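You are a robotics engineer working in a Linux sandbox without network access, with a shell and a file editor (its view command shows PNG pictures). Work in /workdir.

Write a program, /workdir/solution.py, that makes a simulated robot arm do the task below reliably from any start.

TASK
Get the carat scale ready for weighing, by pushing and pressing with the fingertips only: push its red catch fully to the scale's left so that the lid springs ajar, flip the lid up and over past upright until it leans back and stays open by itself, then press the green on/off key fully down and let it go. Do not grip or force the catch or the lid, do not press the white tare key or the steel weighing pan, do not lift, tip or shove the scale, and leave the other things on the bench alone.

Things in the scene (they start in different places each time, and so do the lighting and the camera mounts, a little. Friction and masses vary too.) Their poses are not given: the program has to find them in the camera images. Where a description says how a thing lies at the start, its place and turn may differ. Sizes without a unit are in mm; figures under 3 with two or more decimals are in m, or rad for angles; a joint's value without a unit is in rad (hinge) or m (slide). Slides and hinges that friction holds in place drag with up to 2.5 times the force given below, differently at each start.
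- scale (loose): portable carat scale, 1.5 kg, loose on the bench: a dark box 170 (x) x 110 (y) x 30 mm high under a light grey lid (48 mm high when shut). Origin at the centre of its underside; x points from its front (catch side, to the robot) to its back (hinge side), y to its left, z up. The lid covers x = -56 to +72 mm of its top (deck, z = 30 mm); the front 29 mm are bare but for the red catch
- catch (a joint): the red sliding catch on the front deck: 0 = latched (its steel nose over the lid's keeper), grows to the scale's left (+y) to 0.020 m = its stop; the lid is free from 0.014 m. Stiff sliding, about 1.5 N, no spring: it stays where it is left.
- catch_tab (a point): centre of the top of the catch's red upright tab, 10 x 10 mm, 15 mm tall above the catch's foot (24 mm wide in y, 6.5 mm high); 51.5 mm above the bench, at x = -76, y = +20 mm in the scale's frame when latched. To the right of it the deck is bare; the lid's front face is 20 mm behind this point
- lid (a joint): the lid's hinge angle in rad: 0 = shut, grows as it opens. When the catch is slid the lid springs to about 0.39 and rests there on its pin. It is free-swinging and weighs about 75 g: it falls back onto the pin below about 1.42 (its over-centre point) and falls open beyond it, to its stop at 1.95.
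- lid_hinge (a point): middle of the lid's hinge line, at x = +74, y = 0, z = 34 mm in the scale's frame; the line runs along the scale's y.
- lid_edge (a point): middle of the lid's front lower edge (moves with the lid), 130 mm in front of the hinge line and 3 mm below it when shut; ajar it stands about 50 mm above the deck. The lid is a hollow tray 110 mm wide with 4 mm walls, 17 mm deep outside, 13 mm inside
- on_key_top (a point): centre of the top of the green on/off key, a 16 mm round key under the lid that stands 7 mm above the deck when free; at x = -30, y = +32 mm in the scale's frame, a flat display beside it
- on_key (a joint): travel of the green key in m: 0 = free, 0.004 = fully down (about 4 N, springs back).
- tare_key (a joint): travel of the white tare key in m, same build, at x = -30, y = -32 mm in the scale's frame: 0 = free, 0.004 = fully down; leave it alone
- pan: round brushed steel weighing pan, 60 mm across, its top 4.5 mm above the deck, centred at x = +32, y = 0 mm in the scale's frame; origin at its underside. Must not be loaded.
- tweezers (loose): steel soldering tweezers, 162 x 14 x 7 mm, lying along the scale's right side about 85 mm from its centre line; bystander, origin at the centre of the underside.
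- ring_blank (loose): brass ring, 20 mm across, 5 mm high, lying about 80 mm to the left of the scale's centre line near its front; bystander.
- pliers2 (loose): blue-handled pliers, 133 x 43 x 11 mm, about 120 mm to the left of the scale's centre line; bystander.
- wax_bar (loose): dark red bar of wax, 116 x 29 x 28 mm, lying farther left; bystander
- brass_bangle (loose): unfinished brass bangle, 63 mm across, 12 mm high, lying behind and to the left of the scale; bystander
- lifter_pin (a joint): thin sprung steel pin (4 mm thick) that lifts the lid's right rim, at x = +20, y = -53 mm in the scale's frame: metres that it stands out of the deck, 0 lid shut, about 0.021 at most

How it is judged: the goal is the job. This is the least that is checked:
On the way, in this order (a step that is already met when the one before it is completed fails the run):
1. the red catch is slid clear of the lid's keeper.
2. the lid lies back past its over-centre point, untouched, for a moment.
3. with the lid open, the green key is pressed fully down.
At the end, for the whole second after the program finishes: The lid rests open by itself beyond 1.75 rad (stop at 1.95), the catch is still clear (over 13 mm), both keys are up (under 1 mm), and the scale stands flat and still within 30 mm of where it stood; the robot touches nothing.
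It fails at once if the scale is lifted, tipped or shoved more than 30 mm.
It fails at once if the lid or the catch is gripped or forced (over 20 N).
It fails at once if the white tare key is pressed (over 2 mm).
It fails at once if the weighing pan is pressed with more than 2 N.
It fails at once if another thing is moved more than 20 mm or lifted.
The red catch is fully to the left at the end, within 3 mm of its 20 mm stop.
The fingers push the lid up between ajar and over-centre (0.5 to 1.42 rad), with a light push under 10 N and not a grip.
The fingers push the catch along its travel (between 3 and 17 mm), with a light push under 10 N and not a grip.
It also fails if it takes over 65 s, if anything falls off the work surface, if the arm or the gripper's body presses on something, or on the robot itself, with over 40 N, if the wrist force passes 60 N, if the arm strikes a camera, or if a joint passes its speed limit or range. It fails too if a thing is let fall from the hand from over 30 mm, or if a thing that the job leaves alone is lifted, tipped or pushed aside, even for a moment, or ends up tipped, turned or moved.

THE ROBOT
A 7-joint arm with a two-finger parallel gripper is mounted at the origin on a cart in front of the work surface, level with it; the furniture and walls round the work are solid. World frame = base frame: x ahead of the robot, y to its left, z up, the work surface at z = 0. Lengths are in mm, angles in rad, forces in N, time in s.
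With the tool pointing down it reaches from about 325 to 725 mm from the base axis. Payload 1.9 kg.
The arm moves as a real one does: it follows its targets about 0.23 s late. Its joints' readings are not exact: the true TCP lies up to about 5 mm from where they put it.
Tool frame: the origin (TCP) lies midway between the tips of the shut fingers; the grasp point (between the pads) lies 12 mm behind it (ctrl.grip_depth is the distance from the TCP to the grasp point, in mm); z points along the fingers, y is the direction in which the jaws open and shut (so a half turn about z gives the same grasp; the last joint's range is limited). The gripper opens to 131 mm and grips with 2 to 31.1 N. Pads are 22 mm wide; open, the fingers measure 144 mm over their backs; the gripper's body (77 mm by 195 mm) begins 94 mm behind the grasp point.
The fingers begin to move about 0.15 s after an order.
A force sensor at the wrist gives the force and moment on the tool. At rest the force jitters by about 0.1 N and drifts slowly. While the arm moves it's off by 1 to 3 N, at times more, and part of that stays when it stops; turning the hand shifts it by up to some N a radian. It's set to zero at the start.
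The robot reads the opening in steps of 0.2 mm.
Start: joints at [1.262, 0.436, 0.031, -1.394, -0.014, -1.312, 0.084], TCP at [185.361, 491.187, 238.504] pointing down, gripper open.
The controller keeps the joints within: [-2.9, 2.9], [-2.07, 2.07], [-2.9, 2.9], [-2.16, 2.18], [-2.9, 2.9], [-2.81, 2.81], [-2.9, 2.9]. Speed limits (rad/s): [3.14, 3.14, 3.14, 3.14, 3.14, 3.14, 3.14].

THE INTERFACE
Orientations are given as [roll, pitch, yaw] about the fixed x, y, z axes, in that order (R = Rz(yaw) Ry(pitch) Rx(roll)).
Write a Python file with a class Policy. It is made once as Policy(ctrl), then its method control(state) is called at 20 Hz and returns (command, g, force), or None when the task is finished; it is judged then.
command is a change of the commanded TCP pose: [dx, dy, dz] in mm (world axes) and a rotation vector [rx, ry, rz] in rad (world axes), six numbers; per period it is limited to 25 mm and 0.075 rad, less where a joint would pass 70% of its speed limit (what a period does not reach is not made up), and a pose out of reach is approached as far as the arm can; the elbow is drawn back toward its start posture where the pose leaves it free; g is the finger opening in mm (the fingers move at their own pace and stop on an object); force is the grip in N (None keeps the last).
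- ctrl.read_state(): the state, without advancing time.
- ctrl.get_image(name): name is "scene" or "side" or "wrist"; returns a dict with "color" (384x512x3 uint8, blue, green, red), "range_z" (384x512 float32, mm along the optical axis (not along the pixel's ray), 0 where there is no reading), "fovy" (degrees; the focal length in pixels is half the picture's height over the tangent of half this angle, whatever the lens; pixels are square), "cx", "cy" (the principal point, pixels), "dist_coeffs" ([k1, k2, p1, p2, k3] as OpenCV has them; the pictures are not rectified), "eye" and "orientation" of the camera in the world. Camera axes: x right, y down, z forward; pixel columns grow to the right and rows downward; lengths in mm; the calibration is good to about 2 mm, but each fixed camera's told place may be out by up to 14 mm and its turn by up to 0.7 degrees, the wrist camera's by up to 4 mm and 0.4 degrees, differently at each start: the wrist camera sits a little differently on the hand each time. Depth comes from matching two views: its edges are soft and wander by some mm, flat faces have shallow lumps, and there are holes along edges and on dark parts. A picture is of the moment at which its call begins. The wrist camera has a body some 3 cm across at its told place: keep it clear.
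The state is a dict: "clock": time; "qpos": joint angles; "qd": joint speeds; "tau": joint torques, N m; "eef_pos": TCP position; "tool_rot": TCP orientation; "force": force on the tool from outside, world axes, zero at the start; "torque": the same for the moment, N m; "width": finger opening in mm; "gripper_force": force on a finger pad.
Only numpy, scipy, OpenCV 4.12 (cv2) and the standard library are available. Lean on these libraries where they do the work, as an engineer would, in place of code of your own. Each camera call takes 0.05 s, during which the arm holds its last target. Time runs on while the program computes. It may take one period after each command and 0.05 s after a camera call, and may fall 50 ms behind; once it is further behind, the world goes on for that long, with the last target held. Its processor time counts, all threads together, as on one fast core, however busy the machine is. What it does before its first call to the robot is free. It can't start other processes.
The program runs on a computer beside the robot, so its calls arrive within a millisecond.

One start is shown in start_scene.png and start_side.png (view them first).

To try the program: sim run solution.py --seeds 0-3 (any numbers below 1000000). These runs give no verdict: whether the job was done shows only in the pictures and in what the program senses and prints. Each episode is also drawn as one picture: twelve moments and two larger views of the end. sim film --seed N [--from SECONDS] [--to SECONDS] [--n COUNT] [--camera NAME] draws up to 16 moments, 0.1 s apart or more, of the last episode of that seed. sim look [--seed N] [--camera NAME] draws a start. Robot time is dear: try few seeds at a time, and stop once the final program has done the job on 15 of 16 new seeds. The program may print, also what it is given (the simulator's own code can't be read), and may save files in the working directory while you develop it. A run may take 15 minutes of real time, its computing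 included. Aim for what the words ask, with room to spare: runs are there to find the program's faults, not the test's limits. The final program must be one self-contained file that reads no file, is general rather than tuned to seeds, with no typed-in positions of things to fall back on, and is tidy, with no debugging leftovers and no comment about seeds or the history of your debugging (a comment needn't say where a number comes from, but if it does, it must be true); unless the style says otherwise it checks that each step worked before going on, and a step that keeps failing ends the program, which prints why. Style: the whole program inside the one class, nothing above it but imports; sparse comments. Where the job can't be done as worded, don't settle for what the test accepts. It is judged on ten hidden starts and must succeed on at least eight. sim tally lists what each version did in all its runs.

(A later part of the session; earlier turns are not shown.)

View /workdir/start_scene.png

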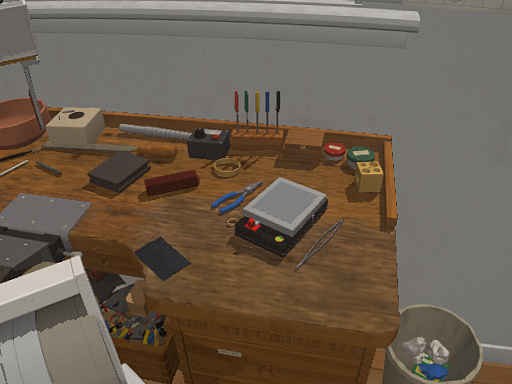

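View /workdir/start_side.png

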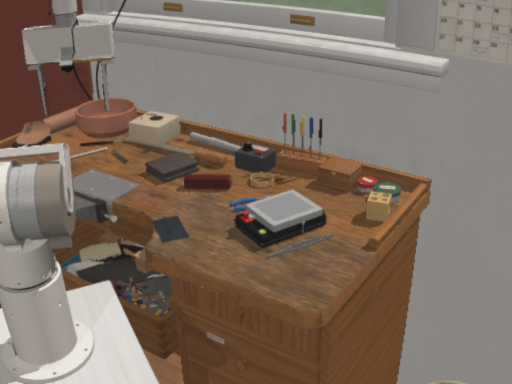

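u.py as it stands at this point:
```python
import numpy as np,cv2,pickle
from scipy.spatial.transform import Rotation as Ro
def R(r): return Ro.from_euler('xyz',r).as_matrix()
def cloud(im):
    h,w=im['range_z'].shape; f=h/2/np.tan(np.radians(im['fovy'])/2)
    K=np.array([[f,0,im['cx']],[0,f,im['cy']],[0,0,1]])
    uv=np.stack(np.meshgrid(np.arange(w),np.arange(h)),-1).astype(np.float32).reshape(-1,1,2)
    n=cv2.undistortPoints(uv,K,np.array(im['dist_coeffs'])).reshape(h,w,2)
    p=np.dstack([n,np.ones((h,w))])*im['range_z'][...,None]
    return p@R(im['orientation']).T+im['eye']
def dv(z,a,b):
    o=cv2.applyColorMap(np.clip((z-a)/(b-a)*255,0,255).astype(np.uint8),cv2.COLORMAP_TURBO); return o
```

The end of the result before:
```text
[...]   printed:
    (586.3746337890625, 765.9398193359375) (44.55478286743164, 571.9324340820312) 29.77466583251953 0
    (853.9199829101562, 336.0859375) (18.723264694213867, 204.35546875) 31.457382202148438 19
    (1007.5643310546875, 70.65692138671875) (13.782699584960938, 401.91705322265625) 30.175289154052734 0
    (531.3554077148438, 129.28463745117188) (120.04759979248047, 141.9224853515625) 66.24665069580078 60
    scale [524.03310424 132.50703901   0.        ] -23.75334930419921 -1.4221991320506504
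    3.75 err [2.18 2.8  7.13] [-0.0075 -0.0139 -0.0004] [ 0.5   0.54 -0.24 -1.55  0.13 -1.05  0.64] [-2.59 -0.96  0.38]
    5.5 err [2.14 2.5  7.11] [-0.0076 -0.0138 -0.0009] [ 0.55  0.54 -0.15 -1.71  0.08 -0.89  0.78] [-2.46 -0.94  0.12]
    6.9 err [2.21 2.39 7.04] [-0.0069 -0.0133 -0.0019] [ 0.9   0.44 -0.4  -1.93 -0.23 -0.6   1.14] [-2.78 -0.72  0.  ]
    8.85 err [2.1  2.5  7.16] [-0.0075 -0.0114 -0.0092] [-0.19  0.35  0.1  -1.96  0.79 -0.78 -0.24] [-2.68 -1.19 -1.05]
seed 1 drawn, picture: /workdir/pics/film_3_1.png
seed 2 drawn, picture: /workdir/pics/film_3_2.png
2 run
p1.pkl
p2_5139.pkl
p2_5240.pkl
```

```bash
cd /workdir; python3 -c "
from u import *
rows=[]
for f in ('5139','5240'):
    L,I=pickle.load(open(f'd/p2_{f}.pkl','rb'))
    for n,st,w in I:
        if n=='wrist':
            T=R(st['tool_rot']);print((T.T@(w['eye']-st['eef_pos'])).round(2),Ro.from_matrix(T.T@R(w['orientation'])).as_euler('xyz').round(4))
    ims=[I[2][2],I[3][2]]
    r=[cv2.resize(i['color'],None,fx=1.5,fy=1.5,interpolation=cv2.INTER_CUBIC) for i in ims]
    rows.append(np.hstack(r))
    d=[dv(cloud(i)[...,2],-10,100)*(i['range_z']>0)[...,None] for i in ims]
    cv2.imwrite(f'm{f}.png',np.vstack([np.hstack(d),np.hstack([I[4][2]['color'],I[7][2]['color']])]))
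    for st,p,r in L[:70:4]: print(round(st['clock'],2),(st['eef_pos']-p).round(1),st['force'].round(1))
cv2.imwrite('m.png',np.vstack(rows))
"
```

View /workdir/m.png

View /workdir/m5240.png

```text
[  83.93  -21.58 -178.52] [-2.8350e-01 -6.0000e-04  1.5706e+00]
[  83.93  -21.58 -178.51] [-2.8350e-01 -6.0000e-04  1.5706e+00]
[  83.93  -21.58 -178.52] [-2.8350e-01 -6.0000e-04  1.5706e+00]
[  83.93  -21.58 -178.52] [-2.8350e-01 -6.0000e-04  1.5706e+00]
0.0 [-0.2  0.3  0.1] [0. 0. 0.]
0.3 [-5.9  7.2  1.8] [-0.2  0.2 -0.2]
0.5 [-12.3  18.7   8.7] [-0.1  0.9  0.6]
0.7 [-19.5  28.6  12.7] [ 0.   0.  -0.8]
0.9 [-25.7  36.8  15.1] [-0.3  0.4  0.1]
1.1 [-30.7  43.4  16.8] [-1.5 -0.  -0.1]
1.3 [-34.4  48.3  17.9] [-1.1 -0.1  1.6]
1.5 [-36.7  51.5  18.7] [-0.9 -0.4 -0.1]
1.7 [-37.9  53.   19.2] [-2.  -1.1 -0.6]
1.9 [-37.6  52.9  19.8] [-1.  -0.1  1.2]
2.1 [-36.1  50.9  19.2] [-1.3 -0.3 -0.2]
2.3 [-33.8  46.8  17.9] [-0.5 -0.3  0.4]
2.5 [-29.6  41.4  16.5] [-1.2 -0.2  0.2]
2.7 [-23.9  33.3  14.8] [-1.9 -1.9  0.9]
2.9 [-17.   24.4  12.5] [-2.7 -0.7  0.1]
3.1 [-8.3 15.   9.9] [-2.4 -1.1 -0.3]
3.3 [-0.8  5.9  7.8] [-2.4 -0.9 -0.2]
3.5 [1.4 3.5 7.2] [-2.6 -0.8 -0. ]
[  83.93  -21.58 -178.52] [-2.8350e-01 -6.0000e-04  1.5706e+00]
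[  83.93  -21.58 -178.52] [-2.8350e-01 -6.0000e-04  1.5706e+00]
[  83.93  -21.58 -178.52] [-2.8350e-01 -6.0000e-04  1.5706e+00]
[  83.93  -21.58 -178.52] [-2.8350e-01 -6.0000e-04  1.5706e+00]
0.0 [-0.2  0.3  0.1] [0. 0. 0.]
0.3 [-5.7  6.9  1.9] [-0.2 -0.2 -0.4]
0.5 [-12.1  18.    8.8] [-0.1 -0.2  0.1]
0.7 [-19.1  27.4  12.8] [0.7 0.3 0.5]
0.9 [-25.1  35.3  15.3] [ 0.5 -1.2  0.5]
1.1 [-29.9  41.5  17. ] [-0.1 -0.7  0.6]
1.3 [-33.4  46.1  18.1] [-0.2 -2.2 -0.3]
1.5 [-35.6  49.   18.8] [ 0.  -1.5 -0.9]
1.7 [-36.4  50.4  19.8] [-0.6 -1.5 -0.7]
1.9 [-36.1  50.   19.6] [-1.9 -1.6  2. ]
2.1 [-34.5  47.8  18.9] [-0.8 -0.8 -0.5]
2.3 [-32.   43.6  17.5] [-0.6 -1.2  0.1]
2.5 [-27.6  38.1  16. ] [-2.  -1.4 -0. ]
2.7 [-21.9  30.9  14.1] [-2.6 -1.4 -0.2]
2.9 [-14.5  21.2  11.9] [-3.2 -0.2 -0.4]
3.1 [-5.9 11.9  9.3] [-2.2 -0.7 -0.3]
3.3 [0.1 4.9 7.6] [-2.3 -1.5  0.3]
3.5 [2.1 3.5 6.9] [-2.4 -0.9  0.3]
```

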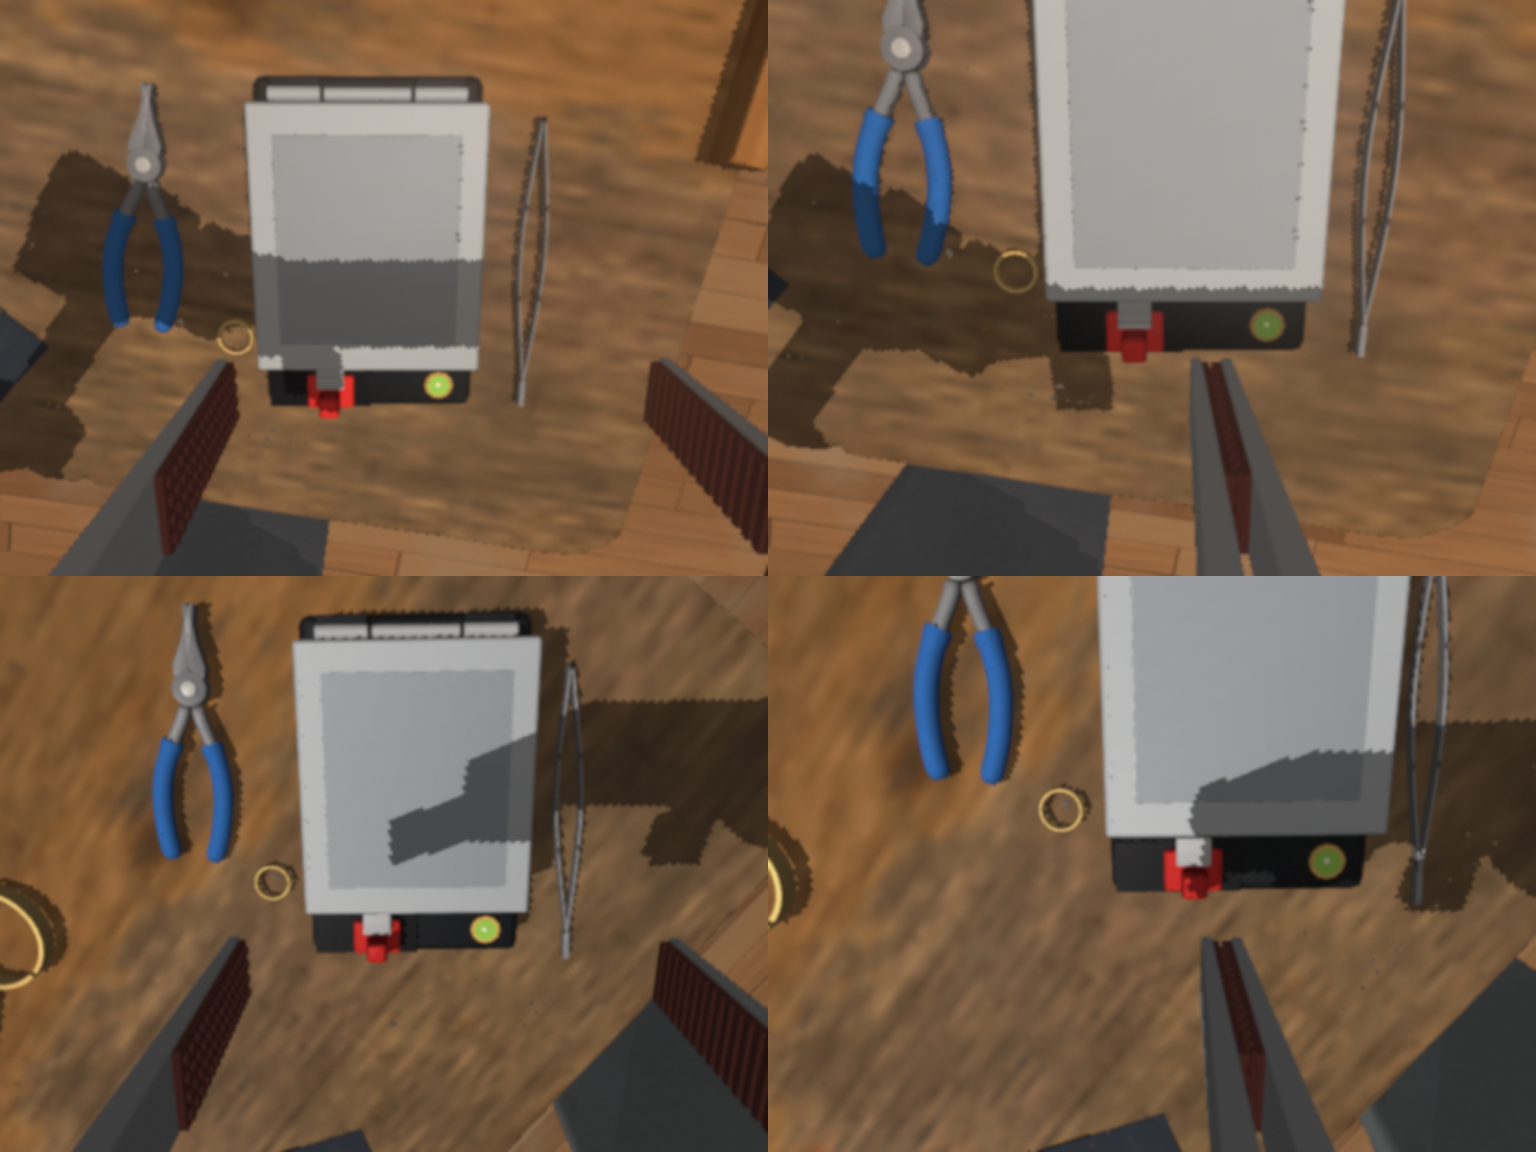

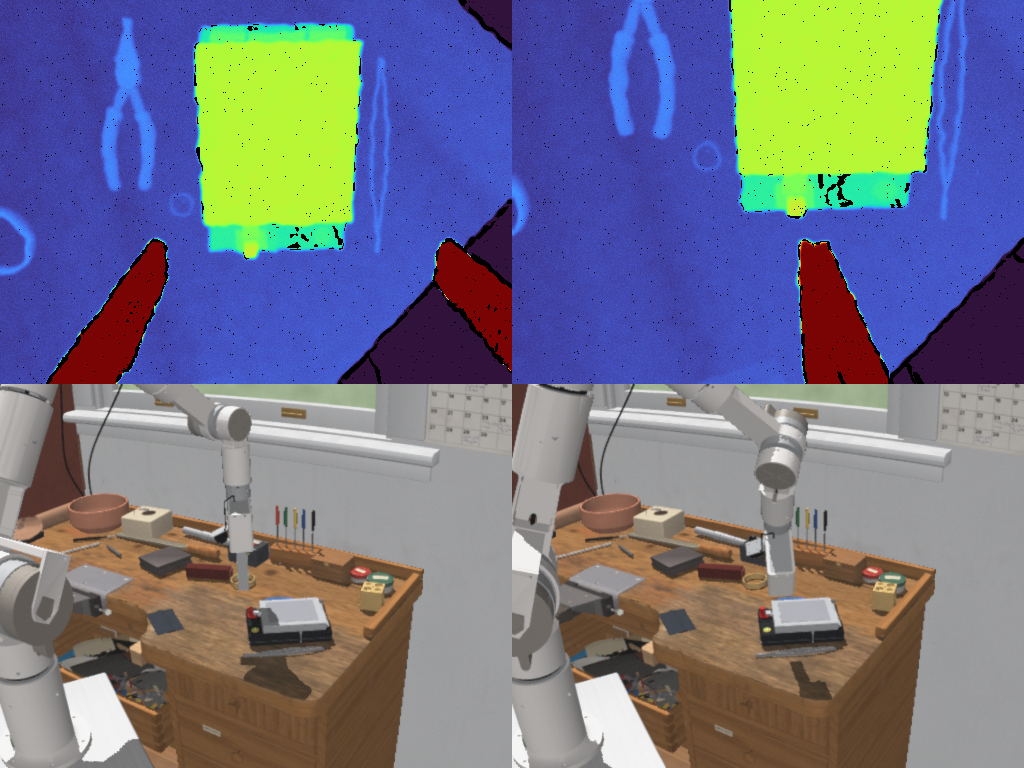

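```bash
cd /workdir; cat > k.py <<'E'
from u import *
from scipy.optimize import least_squares
D=[]
for f in ('5139','5240'):
    L,I=pickle.load(open(f'd/p2_{f}.pkl','rb')); D+=[l[0] for l in L[::4]]
def fk(q,p,sg):
    T=np.eye(3);x=np.zeros(3)
    for i,ax in enumerate('zyzyzyz'):
        x=x+T@p[3*i:3*i+3]; T=T@Ro.from_euler(ax,q[i]*sg[i]).as_matrix()
    return x+T@[0,0,p[21]],T
import itertools
for s4,s6 in itertools.product((1,-1),(1,-1)):
    sg=[1,1,1,s4,1,s6,1]
    def res(v):
        p=np.zeros(22);p[[5,11,17,21,9,12,3,15,18]]=v
        return np.concatenate([fk(d['qpos'],p,sg)[0]-d['eef_pos'] for d in D])
    r=least_squares(res,[340,380,380,350,0,0,0,0,0]);print(sg,r.x.round(1),np.abs(r.fun).max())
E
python3 k.py; python3 -c "
from u import *
for f in ('5139','5240'):
    L,I=pickle.load(open(f'd/p2_{f}.pkl','rb'))
    for k in (2,3):
        n,st,w=I[k]; P=cloud(w); ok=w['range_z']>0
        z=P[...,2]; z0=np.median(z[ok&(abs(z)<10)]); zl=np.median(z[ok&(abs(z-48)<8)]);print('bench',z0,'lid',zl,z[ok&(abs(z-zl)<3)].std())
        m=(ok&(abs(z-zl)<2.5)).astype(np.uint8); m=cv2.morphologyEx(cv2.morphologyEx(m,cv2.MORPH_CLOSE,np.ones((3,3))),cv2.MORPH_OPEN,np.ones((31,31)))>0
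        print(cv2.minAreaRect(P[m&ok&(abs(z-zl)<2.5)][:,:2].astype(np.float32)))
    T=R(st['tool_rot']);Q=((P-st['eef_pos'])@T); m=ok&(w['range_z']<215)&(abs(Q[...,1])<20)&(abs(Q[...,0])<20);Q=Q[m]
    for z in list(range(-90,-10,10))+list(range(-10,10,2)):
        q=Q[(Q[:,2]>=z)&(Q[:,2]<z+2)]
        if len(q): print(z,len(q),np.percentile(q[:,0],[2,50,98]).round(1),np.percentile(q[:,1],[0,50,100]).round(1))
    c=cv2.resize(w['color'][225:305,270:350],None,fx=8,fy=8,interpolation=cv2.INTER_NEAREST)
    d=cv2.resize((dv(w['range_z'],160,260)*ok[...,None])[225:305,270:350],None,fx=8,fy=8,interpolation=cv2.INTER_NEAREST)
    cv2.imwrite(f'm{f}.png',np.hstack([c,d]))
cv2.imwrite('m.png',np.vstack([cv2.imread(f'm{f}.png') for f in ('5139','5240')]))
"
```

View /workdir/m.png

```text
[1, 1, 1, 1, 1, 1, 1] [ 320.9 -109.3  324.5 -138.4  989.3  111.6  -94.9  -61.8  158.8] 71.52157508650201
[1, 1, 1, 1, 1, -1, 1] [ 330.1  -48.   545.7 -187.  1043.9   60.7  -92.7  268.3   10.7] 58.40570971543963
[1, 1, 1, -1, 1, 1, 1] [ 251.8  192.   651.3  -59.2  100.7 -213.  -147.1  196.3 -135.7] 44.11729042163287
[1, 1, 1, -1, 1, -1, 1] [ 308.8  351.6  382.3  251.7   83.4   -5.7 -120.9   -2.3  -40.1] 43.681598883366036
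bench -0.14860281736326897 lid 49.291849009065004 0.903288565697755
((506.4237060546875, 140.62440490722656), (126.64813232421875, 107.53011322021484), 40.124515533447266)
bench 0.20799091520660795 lid 48.93327971648455 0.8124322558443346
((501.15289306640625, 135.53753662109375), (108.28343200683594, 108.0597152709961), 40.2527961730957)
-90 253 [ 4.8  9.7 10.8] [-13.3  -0.5   7.6]
-80 251 [-3.4  9.7 10.6] [-12.9  -0.4  10.3]
-70 230 [-8.2  8.7 10.5] [-12.5  -0.3  12.4]
-60 180 [-14.1   9.5  10.4] [-12.4  -3.2  16.4]
-50 125 [-7.   9.3 10.6] [-12.   -4.3  11.5]
-40 97 [-7.8  9.5 10.5] [-11.2  -5.4  12.3]
-30 74 [-13.8   9.5  10.8] [-10.9  -3.7  10.6]
-20 53 [ 1.2  9.2 10.2] [-10.6  -3.4   6.7]
-10 51 [ 1.1  9.4 10.1] [-9.9 -2.9  5.9]
-8 42 [-8.2  8.9 10. ] [-9.7 -4.  10.2]
-6 23 [-9.2  8.5  9.5] [-9.7 -3.7  9.6]
-4 23 [-14.    7.9   9. ] [-9.2 -1.6 12.6]
-2 13 [-10.6   7.3   8.4] [-9.4 -2.5  7.1]
0 12 [-9.1  5.1  6.9] [-9.5 -7.   4.7]
2 14 [-9.3  6.   6.8] [-9.3 -4.4 11.4]
4 9 [-4.9  4.7  5.9] [-9.2 -8.2  7.5]
6 8 [-14.1   2.    5. ] [-9.1 -4.   5.6]
8 6 [-6.3 -2.7  4.5] [-8.9 -3.9  8.7]
bench -1.0483831052218306 lid 48.43442183771984 0.876625129693287
((533.1716918945312, 117.25064086914062), (107.97857666015625, 124.55298614501953), 66.9228286743164)
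bench -1.1899486130933496 lid 48.56611198323938 0.8153410756776601
((517.8961181640625, 123.18766021728516), (108.195556640625, 92.8071060180664), 67.15079498291016)
-90 269 [4.8 8.2 9.2] [-10.1   2.2  10.2]
-80 272 [-3.4  8.3  9.5] [-10.5   2.6  13.1]
-70 230 [-10.2   7.6   9.1] [-9.9  2.5 17.3]
-60 191 [-8.5  8.   8.9] [-9.3 -0.6 16.6]
-50 139 [-11.8   8.    9.3] [-8.8 -1.5 20. ]
-40 116 [-11.2   7.8   9. ] [-8.2 -1.3 19.4]
-30 89 [-11.1   8.    9.1] [-7.7 -1.8 14.8]
-20 71 [-3.2  7.8  8.9] [-7.6 -1.  17.3]
-10 48 [-11.5   7.8   8.5] [-6.6  0.  15.8]
-8 51 [-10.8   7.4   9. ] [-6.9 -4.  15.3]
-6 30 [-10.7   6.8   8. ] [-6.5  0.2 13.5]
-4 20 [-9.9  6.   8. ] [-6.6 -4.3  7.4]
-2 15 [-14.8   4.8   7.1] [-6.1 -5.3 16. ]
0 15 [-11.6   4.8   6.4] [-6.2 -1.3 13.2]
2 10 [-15.1   3.9   6. ] [-6.   1.2 16.2]
4 10 [-13.5   0.4   4.5] [-5.8  7.3 16.1]
6 7 [-14.8   2.8   4.1] [-5.6 -2.1  7.1]
8 5 [-12.7  -4.3   0.5] [-5.8 -5.6 14.5]
```

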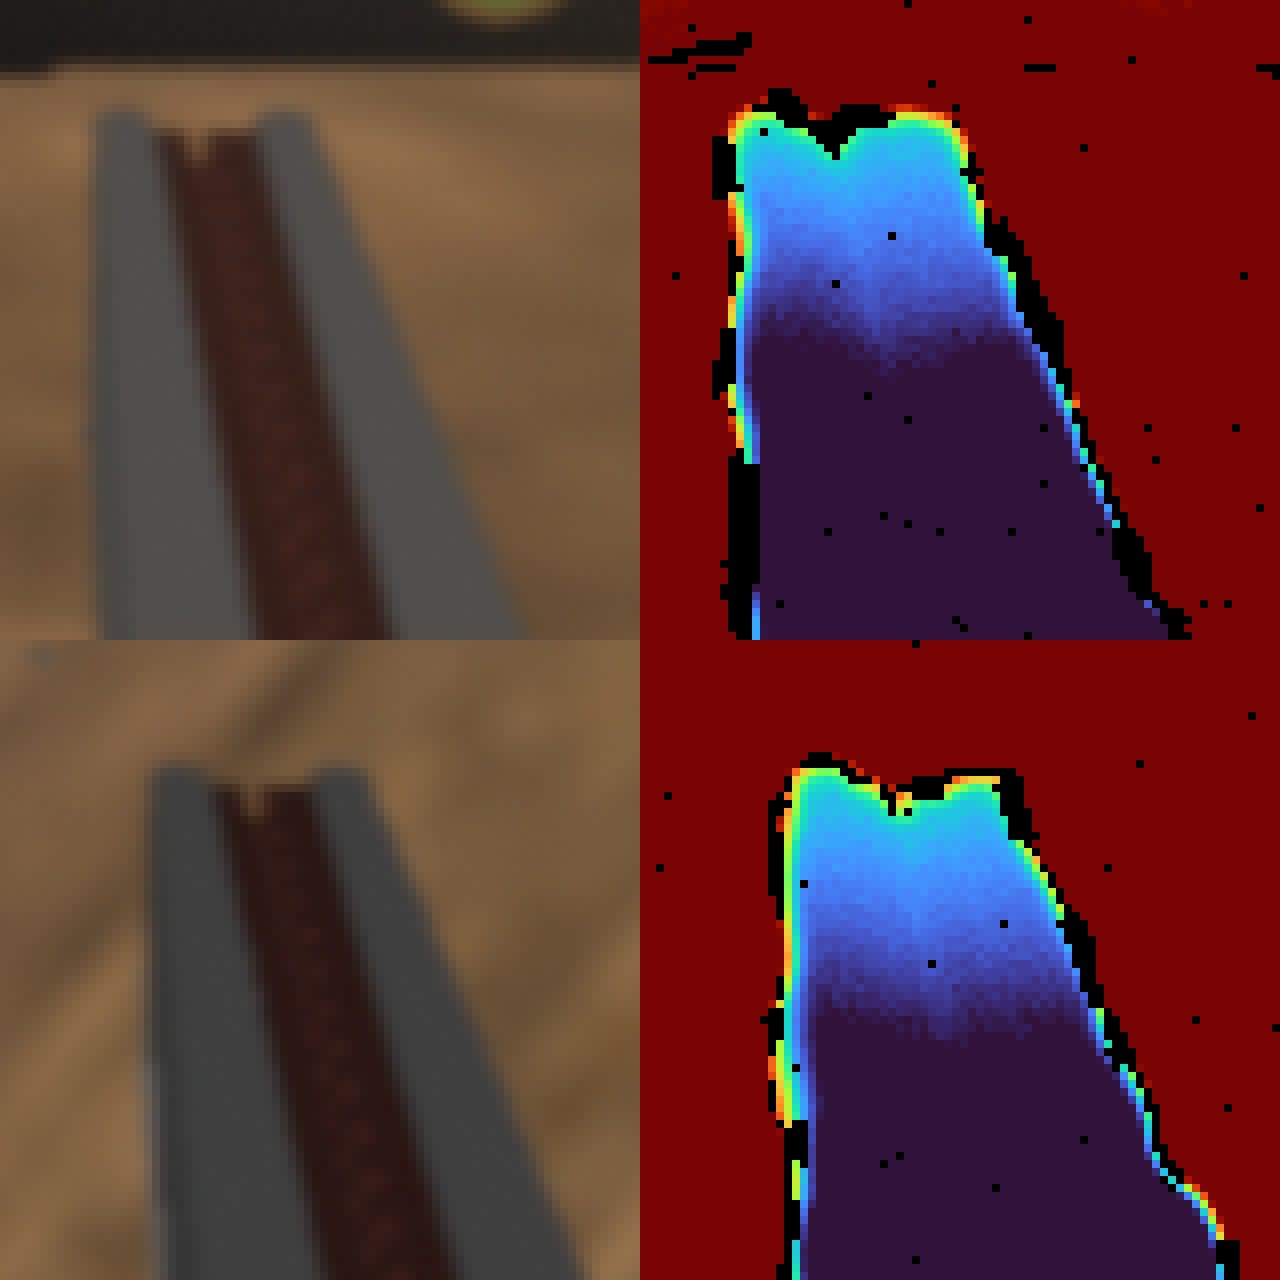

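```bash
cd /workdir; cat > k.py <<'E'
from u import *
import itertools
D=[]
for f in ('5139','5240'):
    L,I=pickle.load(open(f'd/p2_{f}.pkl','rb')); D+=[l[0] for l in L[::4]]
Q=np.array([d['qpos'] for d in D]);RR=Ro.from_euler('xyz',[d['tool_rot'] for d in D]);X=np.array([d['eef_pos'] for d in D])
out=[]
for axs in ('zyzyzyz','zyzyzxz','zyzyxyx'):
  for sg in itertools.product((1,-1),repeat=7):
    T=Ro.identity(len(Q));Ts=[]
    for i,a in enumerate(axs): T=T*Ro.from_euler(a,Q[:,i]*sg[i]);Ts.append(T)
    E=T.inv()*RR; out.append(((E*E.mean().inv()).magnitude().max(),axs,sg,E.mean().as_euler('xyz'),Ts))
out.sort(key=lambda x:x[0])
for o in out[:3]:print(o[:4])
Ts=out[0][4]
A=np.concatenate([np.tile(np.eye(3),(len(Q),1,1))]+[t.as_matrix() for t in Ts],2).reshape(-1,24)
v=np.linalg.lstsq(A,X.ravel(),rcond=1e-6)[0];print(v.reshape(-1,3).round(1),np.abs(A@v-X.ravel()).max())
E
python3 k.py
```

```text
(np.float64(8.581329860758711e-16), 'zyzyzyz', (1, 1, 1, -1, 1, -1, 1), array([0.        , 0.        , 3.14159265]))
(np.float64(0.586948377994023), 'zyzyxyx', (1, -1, 1, 1, -1, -1, -1), array([-3.10637116,  1.10548443,  0.10584084]))
(np.float64(0.6218550158604914), 'zyzyxyx', (1, -1, 1, -1, 1, -1, 1), array([ 0.05294151, -0.95085464,  3.08069735]))
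[[  0.    0.  140.9]
 [  0.   41.5 140.9]
 [  0.   41.5 213.1]
 [ -0.  -37.2 213.1]
 [  0.  -37.2 176.3]
 [ -0.  -23.3 176.3]
 [  0.  -23.3 169.3]
 [  0.   -0.  169.3]] 1.1368683772161603e-12
```

```bash
cd /workdir; for s in $(seq 7 30); do sim look --seed $s --camera scene; done >/dev/null; ls pics | wc -l; python3 -c "
from u import *
import glob
im=pickle.load(open('d/p1.pkl','rb'))[0][1]['scene']
im['range_z']=np.ones((384,512));V=cloud(im)-im['eye'];P=im['eye']+V*((48-im['eye'][2])/V[...,2])[...,None]
for i in range(1,32):
    if i==7: continue
    c=cv2.imread(f'pics/look_{i}.png');h=cv2.cvtColor(c,cv2.COLOR_BGR2HSV)
    m=((h[...,1]<50)&(h[...,2]>105)).astype(np.uint8);m[:150]=0;m[300:]=0;m[:,:170]=0;m[:,362:]=0
    m=cv2.morphologyEx(m,cv2.MORPH_OPEN,np.ones((7,7)));n,l,s,_=cv2.connectedComponentsWithStats(m);k=1+s[1:,4].argmax()
    ce,sz,a=cv2.minAreaRect(P[l==k][:,:2].astype(np.float32))
    red=((h[...,0]<5)|(h[...,0]>175))&(h[...,1]>180)&(h[...,2]>130)&(np.linalg.norm(P[...,:2]-ce,axis=2)<110)
    t=np.median(P[red][:,:2],0)-ce;y=np.degrees(np.arctan2(-t[1],-t[0]))+13
    az=np.degrees(np.arctan2(ce[1],ce[0]));print(i,np.round(ce),np.round(sz),'r',round(np.hypot(*ce)-8),'yaw',round(y),'psi',round(y-az))
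"
```

```text
34
1 [483. 115.] [125. 108.] r 489 yaw 40 psi 26
2 [530. 124.] [109. 128.] r 536 yaw -22 psi -35
3 [562. 170.] [121. 108.] r 579 yaw 16 psi 0
4 [539. 218.] [133. 111.] r 574 yaw 30 psi 8
5 [530. 156.] [120. 107.] r 544 yaw 14 psi -2
6 [472. 103.] [126. 107.] r 475 yaw 34 psi 22
8 [524. 189.] [122. 103.] r 549 yaw 13 psi -7
9 [532. 108.] [118. 104.] r 535 yaw 28 psi 17
10 [475. 233.] [129. 111.] r 521 yaw 21 psi -5
11 [572. 119.] [124. 109.] r 576 yaw 7 psi -5
12 [560.  86.] [106. 122.] r 559 yaw -29 psi -38
13 [567. 181.] [114. 131.] r 587 yaw 4 psi -14
14 [585. 207.] [132. 115.] r 612 yaw 12 psi -8
15 [465.  11.] [121. 108.] r 457 yaw 32 psi 30
16 [561. 177.] [123. 108.] r 581 yaw 24 psi 6
17 [538. 178.] [123. 107.] r 559 yaw 18 psi -1
18 [503.  75.] [127. 109.] r 500 yaw 24 psi 16
19 [482.  88.] [104. 122.] r 482 yaw 2 psi -8
20 [528.  89.] [ 91. 121.] r 528 yaw -12 psi -21
21 [430. 113.] [94. 78.] r 437 yaw -22 psi -37
22 [542. 220.] [110. 124.] r 577 yaw 7 psi -15
23 [540. 186.] [124. 107.] r 563 yaw 28 psi 9
24 [538. 190.] [127. 110.] r 563 yaw 10 psi -10
25 [467.  93.] [106. 125.] r 468 yaw 2 psi -9
26 [499.  61.] [118. 103.] r 495 yaw 8 psi 1
27 [539.  97.] [110. 128.] r 540 yaw 2 psi -8
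28 [532. 206.] [136. 112.] r 563 yaw 35 psi 13
29 [509. 112.] [128. 107.] r 513 yaw 10 psi -2
30 [520.  79.] [107. 127.] r 518 yaw -1 psi -10
31 [570. 206.] [130. 122.] r 598 yaw 16 psi -4
```

```bash
cd /workdir; cat > solution.py <<'E'
import cv2
import numpy as np
from scipy.spatial.transform import Rotation


class Policy:
    """Slides the catch, lifts the lid by a side rim and presses the key, with shut fingers."""

    class Failed(Exception):
        pass

    DT = 0.05
    TRIES = 3

    # The scale, in its own frame (mm, rad).
    LID_SIZE = np.array([128.0, 110.0])
    LID_TOP = np.array([8.0, 0.0, 48.0])
    HINGE = np.array([74.0, 0.0, 34.0])
    TAB = np.array([-76.0, 20.0, 51.5])
    TAB_HALF = 5.0
    FOOT_Z = 36.5
    CATCH_TRAVEL = 20.0
    KEY = np.array([-30.0, 32.0, 37.0])
    KEY_TRAVEL = 4.0

    # The robot.
    TIP_HALF_X = 11.0
    TIP_HALF_Y = 6.7
    SHOULDER = np.array([0.0, 0.0, 282.0])
    WRIST_TO_TIP = 339.0
    EASY_REACH = 570.0

    def __init__(self, ctrl):
        self.ctrl = ctrl
        self.rays = {}
        self.camera_error = np.zeros(3)
        self.origin = None
        self.turn = None
        self.steps = self.run()

    def control(self, state):
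        self.state = state
        command = next(self.steps, None)
        return None if command is None else (command, 0.0, 25.0)

    # The job

    def run(self):
        self.anchor()
        try:
            yield from self.find_scale()
            yield from self.slide_catch()
            yield from self.open_lid()
            yield from self.press_key()
            yield from self.final_check()
            print("Done: the catch is slid, the lid is open and the key was pressed.")
        except self.Failed as why:
            print("Stopped:", why)
            if self.origin is not None:
                rise = max(0.0, self.origin[2] + 200.0 - self.pos[2])
                yield from self.glide(self.pos + [0, 0, rise], self.rot, speed=80)
                yield from self.wait(0.5)

    def find_scale(self):
        for camera in ("scene", "side") * self.TRIES:
            if self.locate_roughly(camera):
                break
            yield from self.wait(0.1)
        else:
            raise self.Failed("the fixed cameras do not show the scale")
        for _ in range(self.TRIES + 1):
            yield from self.go([-35, -21, 155], speed=250)
            if self.calibrate_camera() and self.locate_finely():
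                return
        raise self.Failed("the wrist camera could not measure the fingertips and the lid")

    def slide_catch(self):
        x, z = self.TAB[0] - 4.0, self.TAB[2] - 8.5
        left = self.turn.apply([0, 1, 0])
        for attempt in range(self.TRIES + 1):
            yield from self.go([x, 0, 110])
            view = self.look()
            angle = self.lid_angle(view)
            self.centre_on_lid(view, angle)
            travel = self.catch_travel(view)
            if travel > self.CATCH_TRAVEL - 1.8 and angle > 0.25:
                return
            if attempt == self.TRIES:
                raise self.Failed(f"catch at {travel:.1f} mm, lid at {angle:.2f} rad")
            latched = self.TAB[1] - self.TAB_HALF - self.TIP_HALF_Y
            touch, stop = latched + travel, latched + self.CATCH_TRAVEL
            start = min(touch, stop - 6.0) - 7.0
            yield from self.go([x, start, 62])
            if (yield from self.go([x, start, z], speed=35, limit=5.0)):
                free = yield from self.rest_force()
                if (yield from self.go([x, stop - 4.0, z], speed=14, limit=8.0, settle=False)):
                    drag = (free - (yield from self.rest_force())) @ left
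                    yield from self.press(left, 7.5, 2.5, free, max(drag + 2.0, 5.0))
            yield from self.glide(self.state["eef_pos"] - 5.0 * left, self.rot, speed=40)
            yield from self.glide(self.pos + [0, 0, 25], self.rot)

    def open_lid(self):
        angle = self.lid_angle(self.look())
        for _ in range(self.TRIES):
            side = self.best_side()
            lean = self.lean(side)
            arc = [self.under_rim(a, side) for a in np.linspace(angle - 0.09, 1.64, 70)]
            outside = arc[0] + [0, 28 * side, 0]
            yield from self.go([-75, outside[1], 115], lean, settle=False)
            yield from self.go(outside, lean)
            if (yield from self.go(arc[0], lean, speed=40, limit=6.0)):
                if (yield from self.follow([(self.world(p), self.rot) for p in arc], limit=7.0)):
                    yield from self.wait(0.8)
            away = self.local(self.pos) + [-12, 30 * side, 0]
            yield from self.go(away, lean, speed=80, settle=False)
            yield from self.go([away[0], away[1], 200], lean, settle=False)
            yield from self.go_overview()
            angle = self.lid_angle(self.look())
            if angle > 1.8:
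                return
            if not 0.25 < angle < 0.55:
                break
            yield from self.go([-80, 0, 150], settle=False)
        raise self.Failed(f"the lid did not stay open: it is at {angle:.2f} rad")

    def press_key(self):
        down = np.array([0.0, 0.0, -1.0])
        for _ in range(self.TRIES):
            yield from self.go(self.KEY + [-15, -15, 55])
            key = self.find_key(self.look())
            yield from self.go(key + [0, 0, 20], settle=False)
            if not (yield from self.go(key + [0, 0, 6], speed=30, limit=5.0)):
                continue
            free = yield from self.rest_force()
            trace = yield from self.press(down, 16.0, 4.0, free, 9.0)
            yield from self.wait(0.3)
            yield from self.go(key + [0, 0, 20], speed=40, settle=False)
            depth, force = trace.T
            if force[-1] >= 9.0:
                stroke = depth[-1] - depth[force < 0.5].max(initial=0.0)
                if stroke > self.KEY_TRAVEL - 1.0:
                    return
        raise self.Failed("the green key was not felt to go fully down")

    def final_check(self):
        yield from self.go(self.KEY + [0, 0, 80], settle=False)
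        yield from self.go_overview()
        angle = self.lid_angle(self.look())
        if angle < 1.8:
            raise self.Failed(f"the lid has come back to {angle:.2f} rad")

    # Geometry

    def world(self, point):
        return self.origin + self.turn.apply(point)

    def local(self, points):
        return (points - self.origin) @ self.turn.as_matrix()

    @staticmethod
    def lean(side):
        return Rotation.from_euler("x", -0.65 * side)

    def under_rim(self, angle, side):
        """TCP that puts the back of one fingertip under the lid's side rim (side: +1 left)."""
        rim = self.HINGE + Rotation.from_euler("y", angle).apply([-116, side * self.LID_SIZE[1] / 2, -3])
        return rim - self.lean(side).apply([self.TIP_HALF_X, -side * self.TIP_HALF_Y, 14])

    def best_side(self):
        """The side from which the arm is neither folded up nor stretched out."""
        def strain(side):
            back = self.lean(side).apply([0, 0, self.WRIST_TO_TIP])
            wrists = [self.world(self.under_rim(a, side) + back) for a in (0.3, 1.64)]
            return np.abs(np.linalg.norm(wrists - self.SHOULDER, axis=1) - self.EASY_REACH).max()
        return min((-1, 1), key=strain)

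    # Motion

    def anchor(self):
        self.pos = np.array(self.state["eef_pos"])
        self.rot = Rotation.from_euler("xyz", self.state["tool_rot"])

    def step(self, pos, rot):
        command = np.r_[pos - self.pos, (rot * self.rot.inv()).as_rotvec()]
        self.pos, self.rot = pos, rot
        return command

    def wait(self, seconds):
        for _ in range(round(seconds / self.DT)):
            yield np.zeros(6)

    def rest_force(self):
        yield from self.wait(0.3)
        samples = []
        for _ in range(4):
            yield np.zeros(6)
            samples.append(self.state["force"])
        return np.mean(samples, axis=0)

    def follow(self, poses, limit=15.0):
        """Returns False, having backed off a little, if the force changes by more than limit."""
        free = np.array(self.state["force"])
        passed = [np.array(self.state["eef_pos"])]
        for pos, rot in poses:
            yield self.step(pos, rot)
            passed.append(np.array(self.state["eef_pos"]))
            if np.linalg.norm(self.state["force"] - free) > limit:
                yield self.step(passed[max(0, len(passed) - 4)], self.rot)
                yield from self.wait(0.4)
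                return False
        return True

    def glide(self, pos, rot, speed=150, limit=15.0):
        start, facing = self.pos, self.rot
        swing = (rot * facing.inv()).as_rotvec()
        seconds = 1.5 * max(np.linalg.norm(pos - start) / speed, np.linalg.norm(swing) / 0.8, 0.2)
        t = np.linspace(0, 1, int(seconds / self.DT) + 2)[1:]
        poses = [(start + s * (pos - start), Rotation.from_rotvec(s * swing) * facing)
                 for s in t * t * (3 - 2 * t)]
        return (yield from self.follow(poses, limit))

    def go(self, point, lean=Rotation.identity(), speed=150, limit=None, settle=True):
        """Moves to a point in the scale's frame. Without a force limit, the way must be free."""
        pos = self.world(point)
        rot = self.turn * lean * Rotation.from_euler("x", np.pi)
        for _ in range(self.TRIES):
            if not (yield from self.glide(pos, rot, speed, limit or 15.0)):
                if limit is None:
                    raise self.Failed("the hand met something on its way")
                return False
            if not settle:
                return True
            yield from self.wait(0.55)
            if limit is not None:
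                return True
            self.anchor()
            if np.linalg.norm(pos - self.pos) < 1.5 and (rot * self.rot.inv()).magnitude() < 0.02:
                return True
        raise self.Failed("the arm does not reach its target")

    def go_overview(self):
        yield from self.go([10, -10, 195], Rotation.from_euler("y", -0.25))

    def press(self, direction, distance, speed, free, limit):
        """Creeps until the force against direction reaches limit; returns (advance, force) rows."""
        start = np.array(self.state["eef_pos"])
        trace = []
        for _ in range(int(distance / (speed * self.DT))):
            yield self.step(self.pos + direction * speed * self.DT, self.rot)
            trace.append([(self.state["eef_pos"] - start) @ direction,
                          (free - self.state["force"]) @ direction])
            if trace[-1][1] >= limit:
                yield self.step(self.pos - direction * speed * 0.2, self.rot)
                break
        return np.array(trace)

    # Vision

    def capture(self, camera):
        """Eye, world ray per pixel, world points (NaN without depth) and HSV colours."""
        image = self.ctrl.get_image(camera)
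        depth = image["range_z"]
        if camera not in self.rays:
            h, w = depth.shape
            f = h / 2 / np.tan(np.radians(image["fovy"]) / 2)
            matrix = np.array([[f, 0, image["cx"]], [0, f, image["cy"]], [0, 0, 1]])
            pixels = np.dstack(np.meshgrid(np.arange(w), np.arange(h))).astype(np.float32)
            flat = cv2.undistortPoints(pixels.reshape(-1, 1, 2), matrix, np.array(image["dist_coeffs"]))
            self.rays[camera] = np.dstack([flat.reshape(h, w, 2), np.ones((h, w))])
        rays = self.rays[camera] @ Rotation.from_euler("xyz", image["orientation"]).as_matrix().T
        eye = np.array(image["eye"])
        points = eye + rays * np.where(depth > 0, depth, np.nan)[..., None]
        return eye, rays, points, cv2.cvtColor(image["color"], cv2.COLOR_BGR2HSV)

    def look(self):
        """A wrist view in the scale's frame, with the fingers blanked out."""
        eye, rays, points, hsv = self.capture("wrist")
        tool = Rotation.from_euler("xyz", self.state["tool_rot"])
        shift = tool.apply(self.camera_error)
        in_tool = (points - shift - self.state["eef_pos"]) @ tool.as_matrix()
        fingers = (in_tool[..., 2] < 8) & (np.abs(in_tool[..., :2]) < 25).all(axis=2)
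        points[cv2.dilate(fingers.astype(np.uint8), np.ones((13, 13))) > 0] = np.nan
        return self.local(eye - shift), rays @ self.turn.as_matrix(), self.local(points - shift), hsv

    @staticmethod
    def on_plane(eye, rays, axis, level):
        return eye + rays * ((level - eye[axis]) / rays[..., axis])[..., None]

    @staticmethod
    def blobs(mask, least, kernel=3):
        mask = cv2.morphologyEx(mask.astype(np.uint8), cv2.MORPH_CLOSE, np.ones((3, 3)))
        mask = cv2.morphologyEx(mask, cv2.MORPH_OPEN, np.ones((kernel, kernel)))
        count, labels, stats, _ = cv2.connectedComponentsWithStats(mask)
        areas = stats[:, cv2.CC_STAT_AREA]
        return [labels == i for i in np.argsort(-areas) if i > 0 and areas[i] >= least]

    @staticmethod
    def red(hsv):
        return ((hsv[..., 0] < 6) | (hsv[..., 0] > 172)) & (hsv[..., 1] > 150) & (hsv[..., 2] > 45)

    @staticmethod
    def rectangle(points, heading):
        """Centre, size and heading of the points' outline, its x axis the one nearest heading."""
        centre, size, degrees = cv2.minAreaRect(points[:, :2].astype(np.float32))
        quarters = round((heading - np.radians(degrees)) / (np.pi / 2))
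        size = size[::-1] if quarters % 2 else size
        return np.array(centre), np.array(size), np.radians(degrees) + quarters * np.pi / 2

    def locate_roughly(self, camera):
        """Looks for a grey patch of the lid's height and size with the red catch next to it."""
        eye, rays, points, hsv = self.capture(camera)
        z = points[..., 2]
        height = z - np.median(z[(np.abs(z) < 25) & (hsv[..., 1] > 90)])
        grey = (np.abs(height - self.LID_TOP[2]) < 9) & (hsv[..., 1] < 70) & (hsv[..., 2] > 60)
        reds = points[self.red(hsv) & (np.abs(height - 42) < 16)][:, :2]
        to_tab = (self.TAB - self.LID_TOP)[:2]
        best = 45.0
        for blob in self.blobs(grey, 400):
            top = points[blob & grey]
            near = reds - top[:, :2].mean(axis=0)
            near = near[np.abs(np.linalg.norm(near, axis=1) - np.linalg.norm(to_tab)) < 25]
            if len(near) < 8:
                continue
            x, y = np.median(near, axis=0)
            centre, size, yaw = self.rectangle(top, np.arctan2(y, x) - np.arctan2(to_tab[1], to_tab[0]))
            misfit = np.abs(size - self.LID_SIZE).sum()
            if misfit < best:
                best = misfit
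                self.turn = Rotation.from_euler("z", yaw)
                self.origin = np.r_[centre, 0.0] - self.turn.apply([self.LID_TOP[0], 0, 0])
        return self.origin is not None

    def calibrate_camera(self):
        """Finds the wrist camera's mounting error from where it sees the shut fingertips."""
        eye, rays, points, hsv = self.capture("wrist")
        tool = Rotation.from_euler("xyz", self.state["tool_rot"]).as_matrix()
        eye, points = (eye - self.state["eef_pos"]) @ tool, (points - self.state["eef_pos"]) @ tool
        flank = (np.abs(points - [self.TIP_HALF_X, 0, -35]) < [8, 12, 20]).all(axis=2)
        if self.state["width"] > 3 or flank.sum() < 300:
            return False
        x = np.median(points[flank][:, 0])
        face = self.on_plane(eye, rays @ tool, 0, x)
        fingers = (points[..., 2] < 20) & (np.abs(face - [x, 0, -15]) < [1, 16, 30]).all(axis=2)
        fingers = cv2.morphologyEx(fingers.astype(np.uint8), cv2.MORPH_OPEN, np.ones((3, 3))) > 0
        pads = fingers & (hsv[..., 1] > 80) & (np.abs(face[..., 2] + 22) < 12) & (points[..., 0] > x - 3)
        if pads.sum() < 30:
            return False
        self.camera_error = np.array([x - self.TIP_HALF_X, np.median(face[pads][:, 1]),
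                                      np.percentile(face[fingers][:, 2], 99.5)])
        return np.abs(self.camera_error).max() < 9

    def locate_finely(self):
        """Fits the shut lid's outline; True if the whole of it was seen."""
        eye, rays, points, _ = self.look()
        near = (np.abs(points - self.LID_TOP) < [45, 40, 12]).all(axis=2)
        if near.sum() < 1000:
            return False
        level = np.median(points[near][:, 2])
        found = self.blobs((np.abs(points[..., 2] - level) < 3) & (np.abs(points[..., :2]) < 120).all(axis=2),
                           5000, kernel=31)
        if not found:
            return False
        centre, size, yaw = self.rectangle(self.on_plane(eye, rays[found[0]], 2, level), 0.0)
        top = self.world(np.r_[centre, level])
        self.turn = self.turn * Rotation.from_euler("z", yaw)
        self.origin = top - self.turn.apply(self.LID_TOP)
        cut = found[0][:4].any()
        return not cut and np.abs(size - self.LID_SIZE).max() < 7

    def lid_angle(self, view):
        x, y, z = (view[2] - self.HINGE).transpose(2, 0, 1)
        radius = np.hypot(x, z)
        lid = (np.abs(y) < 40) & (radius > 60) & (radius < 115) & (z > 8)
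        if lid.sum() < 500:
            raise self.Failed("the lid is not in view")
        angle = np.median(np.arctan2(z[lid], -x[lid]))
        skin = 14.0 if angle < 1.0 else 10.0
        return np.median(np.arctan2(z[lid], -x[lid]) - np.arcsin(skin / radius[lid]))

    def centre_on_lid(self, view, angle):
        """Re-centres the scale's frame sideways, so that the catch is measured against the scale."""
        points = view[2]
        flat = (points - self.HINGE) @ Rotation.from_euler("y", angle).as_matrix()
        top = (np.abs(flat - [-100, 0, 14]) < [22, 70, 4]).all(axis=2)
        if top.sum() < 1000:
            raise self.Failed("the front of the lid is not in view")
        shift = np.array([0.0, np.percentile(points[top][:, 1], [2, 98]).mean(), 0.0])
        self.origin = self.world(shift)
        view[0][:] -= shift
        points -= shift

    def catch_travel(self, view):
        eye, rays, _, hsv = view
        foot = self.on_plane(eye, rays, 2, self.FOOT_Z)
        area = (np.abs(foot[..., :2] - [-72, 30]) < [12, 34]).all(axis=2)
        found = self.blobs(self.red(hsv) & area, 80)
        if not found:
            raise self.Failed("the red catch is not in view")
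        return np.percentile(foot[np.any(found, axis=0)][:, 1], [3, 97]).mean() - self.TAB[1]

    def find_key(self, view):
        eye, rays, _, hsv = view
        top = self.on_plane(eye, rays, 2, self.KEY[2])
        green = (np.abs(hsv[..., 0] - 65.0) < 22) & (hsv[..., 1] > 100) & (hsv[..., 2] > 30)
        found = self.blobs(green & (np.linalg.norm(top - self.KEY, axis=2) < 20), 200)
        if not found:
            raise self.Failed("the green key is not in view")
        return top[found[0]].mean(axis=0)
E
cat > dbg.txt <<'E'

import pickle
Base=Policy
class Policy(Base):
    def __init__(s,ctrl):
        s.L=[];s.I=[];s.tag=''
        class C:
            def get_image(_,n):
                im=ctrl.get_image(n); s.I.append((n,s.state,im)); return im
        super().__init__(C())
        for n in 'calibrate_camera locate_finely locate_roughly lid_angle centre_on_lid catch_travel find_key'.split()+['best_side']:
            def w(*a,n=n,f=getattr(s,n)):
                r=f(*a); x=''
                if n=='calibrate_camera': x=s.camera_error.round(2)
                if n[:3] in('loc','cen') and s.origin is not None: x=(s.origin.round(1),round(np.degrees(s.turn.as_rotvec()[2]),1))
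                print('%.1f'%s.state['clock'],n,np.round(r,3) if r is not None else '',x); return r
            setattr(s,n,w)
    def press(s,d,dist,v,free,lim):
        t=yield from super().press(d,dist,v,free,lim)
        print('%.1f press lim %.1f end'%(s.state['clock'],lim),t[-1].round(1),s.local(s.state['eef_pos']).round(1)); return t
    def control(s,st):
        r=super().control(st)
        s.L.append((st,s.pos.copy(),s.origin,s.turn.as_rotvec() if s.turn is not None else None))
        if r is None:
            q=np.array([l[0]['qpos'] for l in s.L]); print('qabsmax',abs(q).max(0).round(2),'min|q4|,|q6|',abs(q).min(0)[[3,5]].round(2))
            n='/workdir/d/r_%d_%d.pkl'%tuple(s.origin[:2] if s.origin is not None else (0,0)); print(n); pickle.dump((s.L,s.I),open(n,'wb'))
        return r
E
cat solution.py dbg.txt > dev.py; sim run dev.py --seeds 1
```

```text
seed 1: stopped at 0.05 s: the program stopped with an error, or used up its computing time (0.05 s)
  peaks (forces smoothed over 0.04 s; joint_speed as a share of its limit): {'wrist_N': 0.17, 'joint_speed': 0.0}
  printed:
    Traceback (most recent call last):
      File "/workdir/dev.py", line 430, in control
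        r=super().control(st)
      File "/workdir/dev.py", line 43, in control
        command = next(self.steps, None)
      File "/workdir/dev.py", line 51, in run
        yield from self.find_scale()
      File "/workdir/dev.py", line 66, in find_scale
        if self.locate_roughly(camera):
           ~~~~~~~~~~~~~~~~~~~^^^^^^^^
      File "/workdir/dev.py", line 424, in w
        print('%.1f'%s.state['clock'],n,np.round(r,3) if r is not None else '',x); return r
                                        ~~~~~~~~^^^^^
    numpy._core._exceptions._UFuncOutputCastingError: Cannot cast ufunc 'multiply' output from dtype('float64') to dtype('bool') with casting rule 'same_kind'
1 run
```

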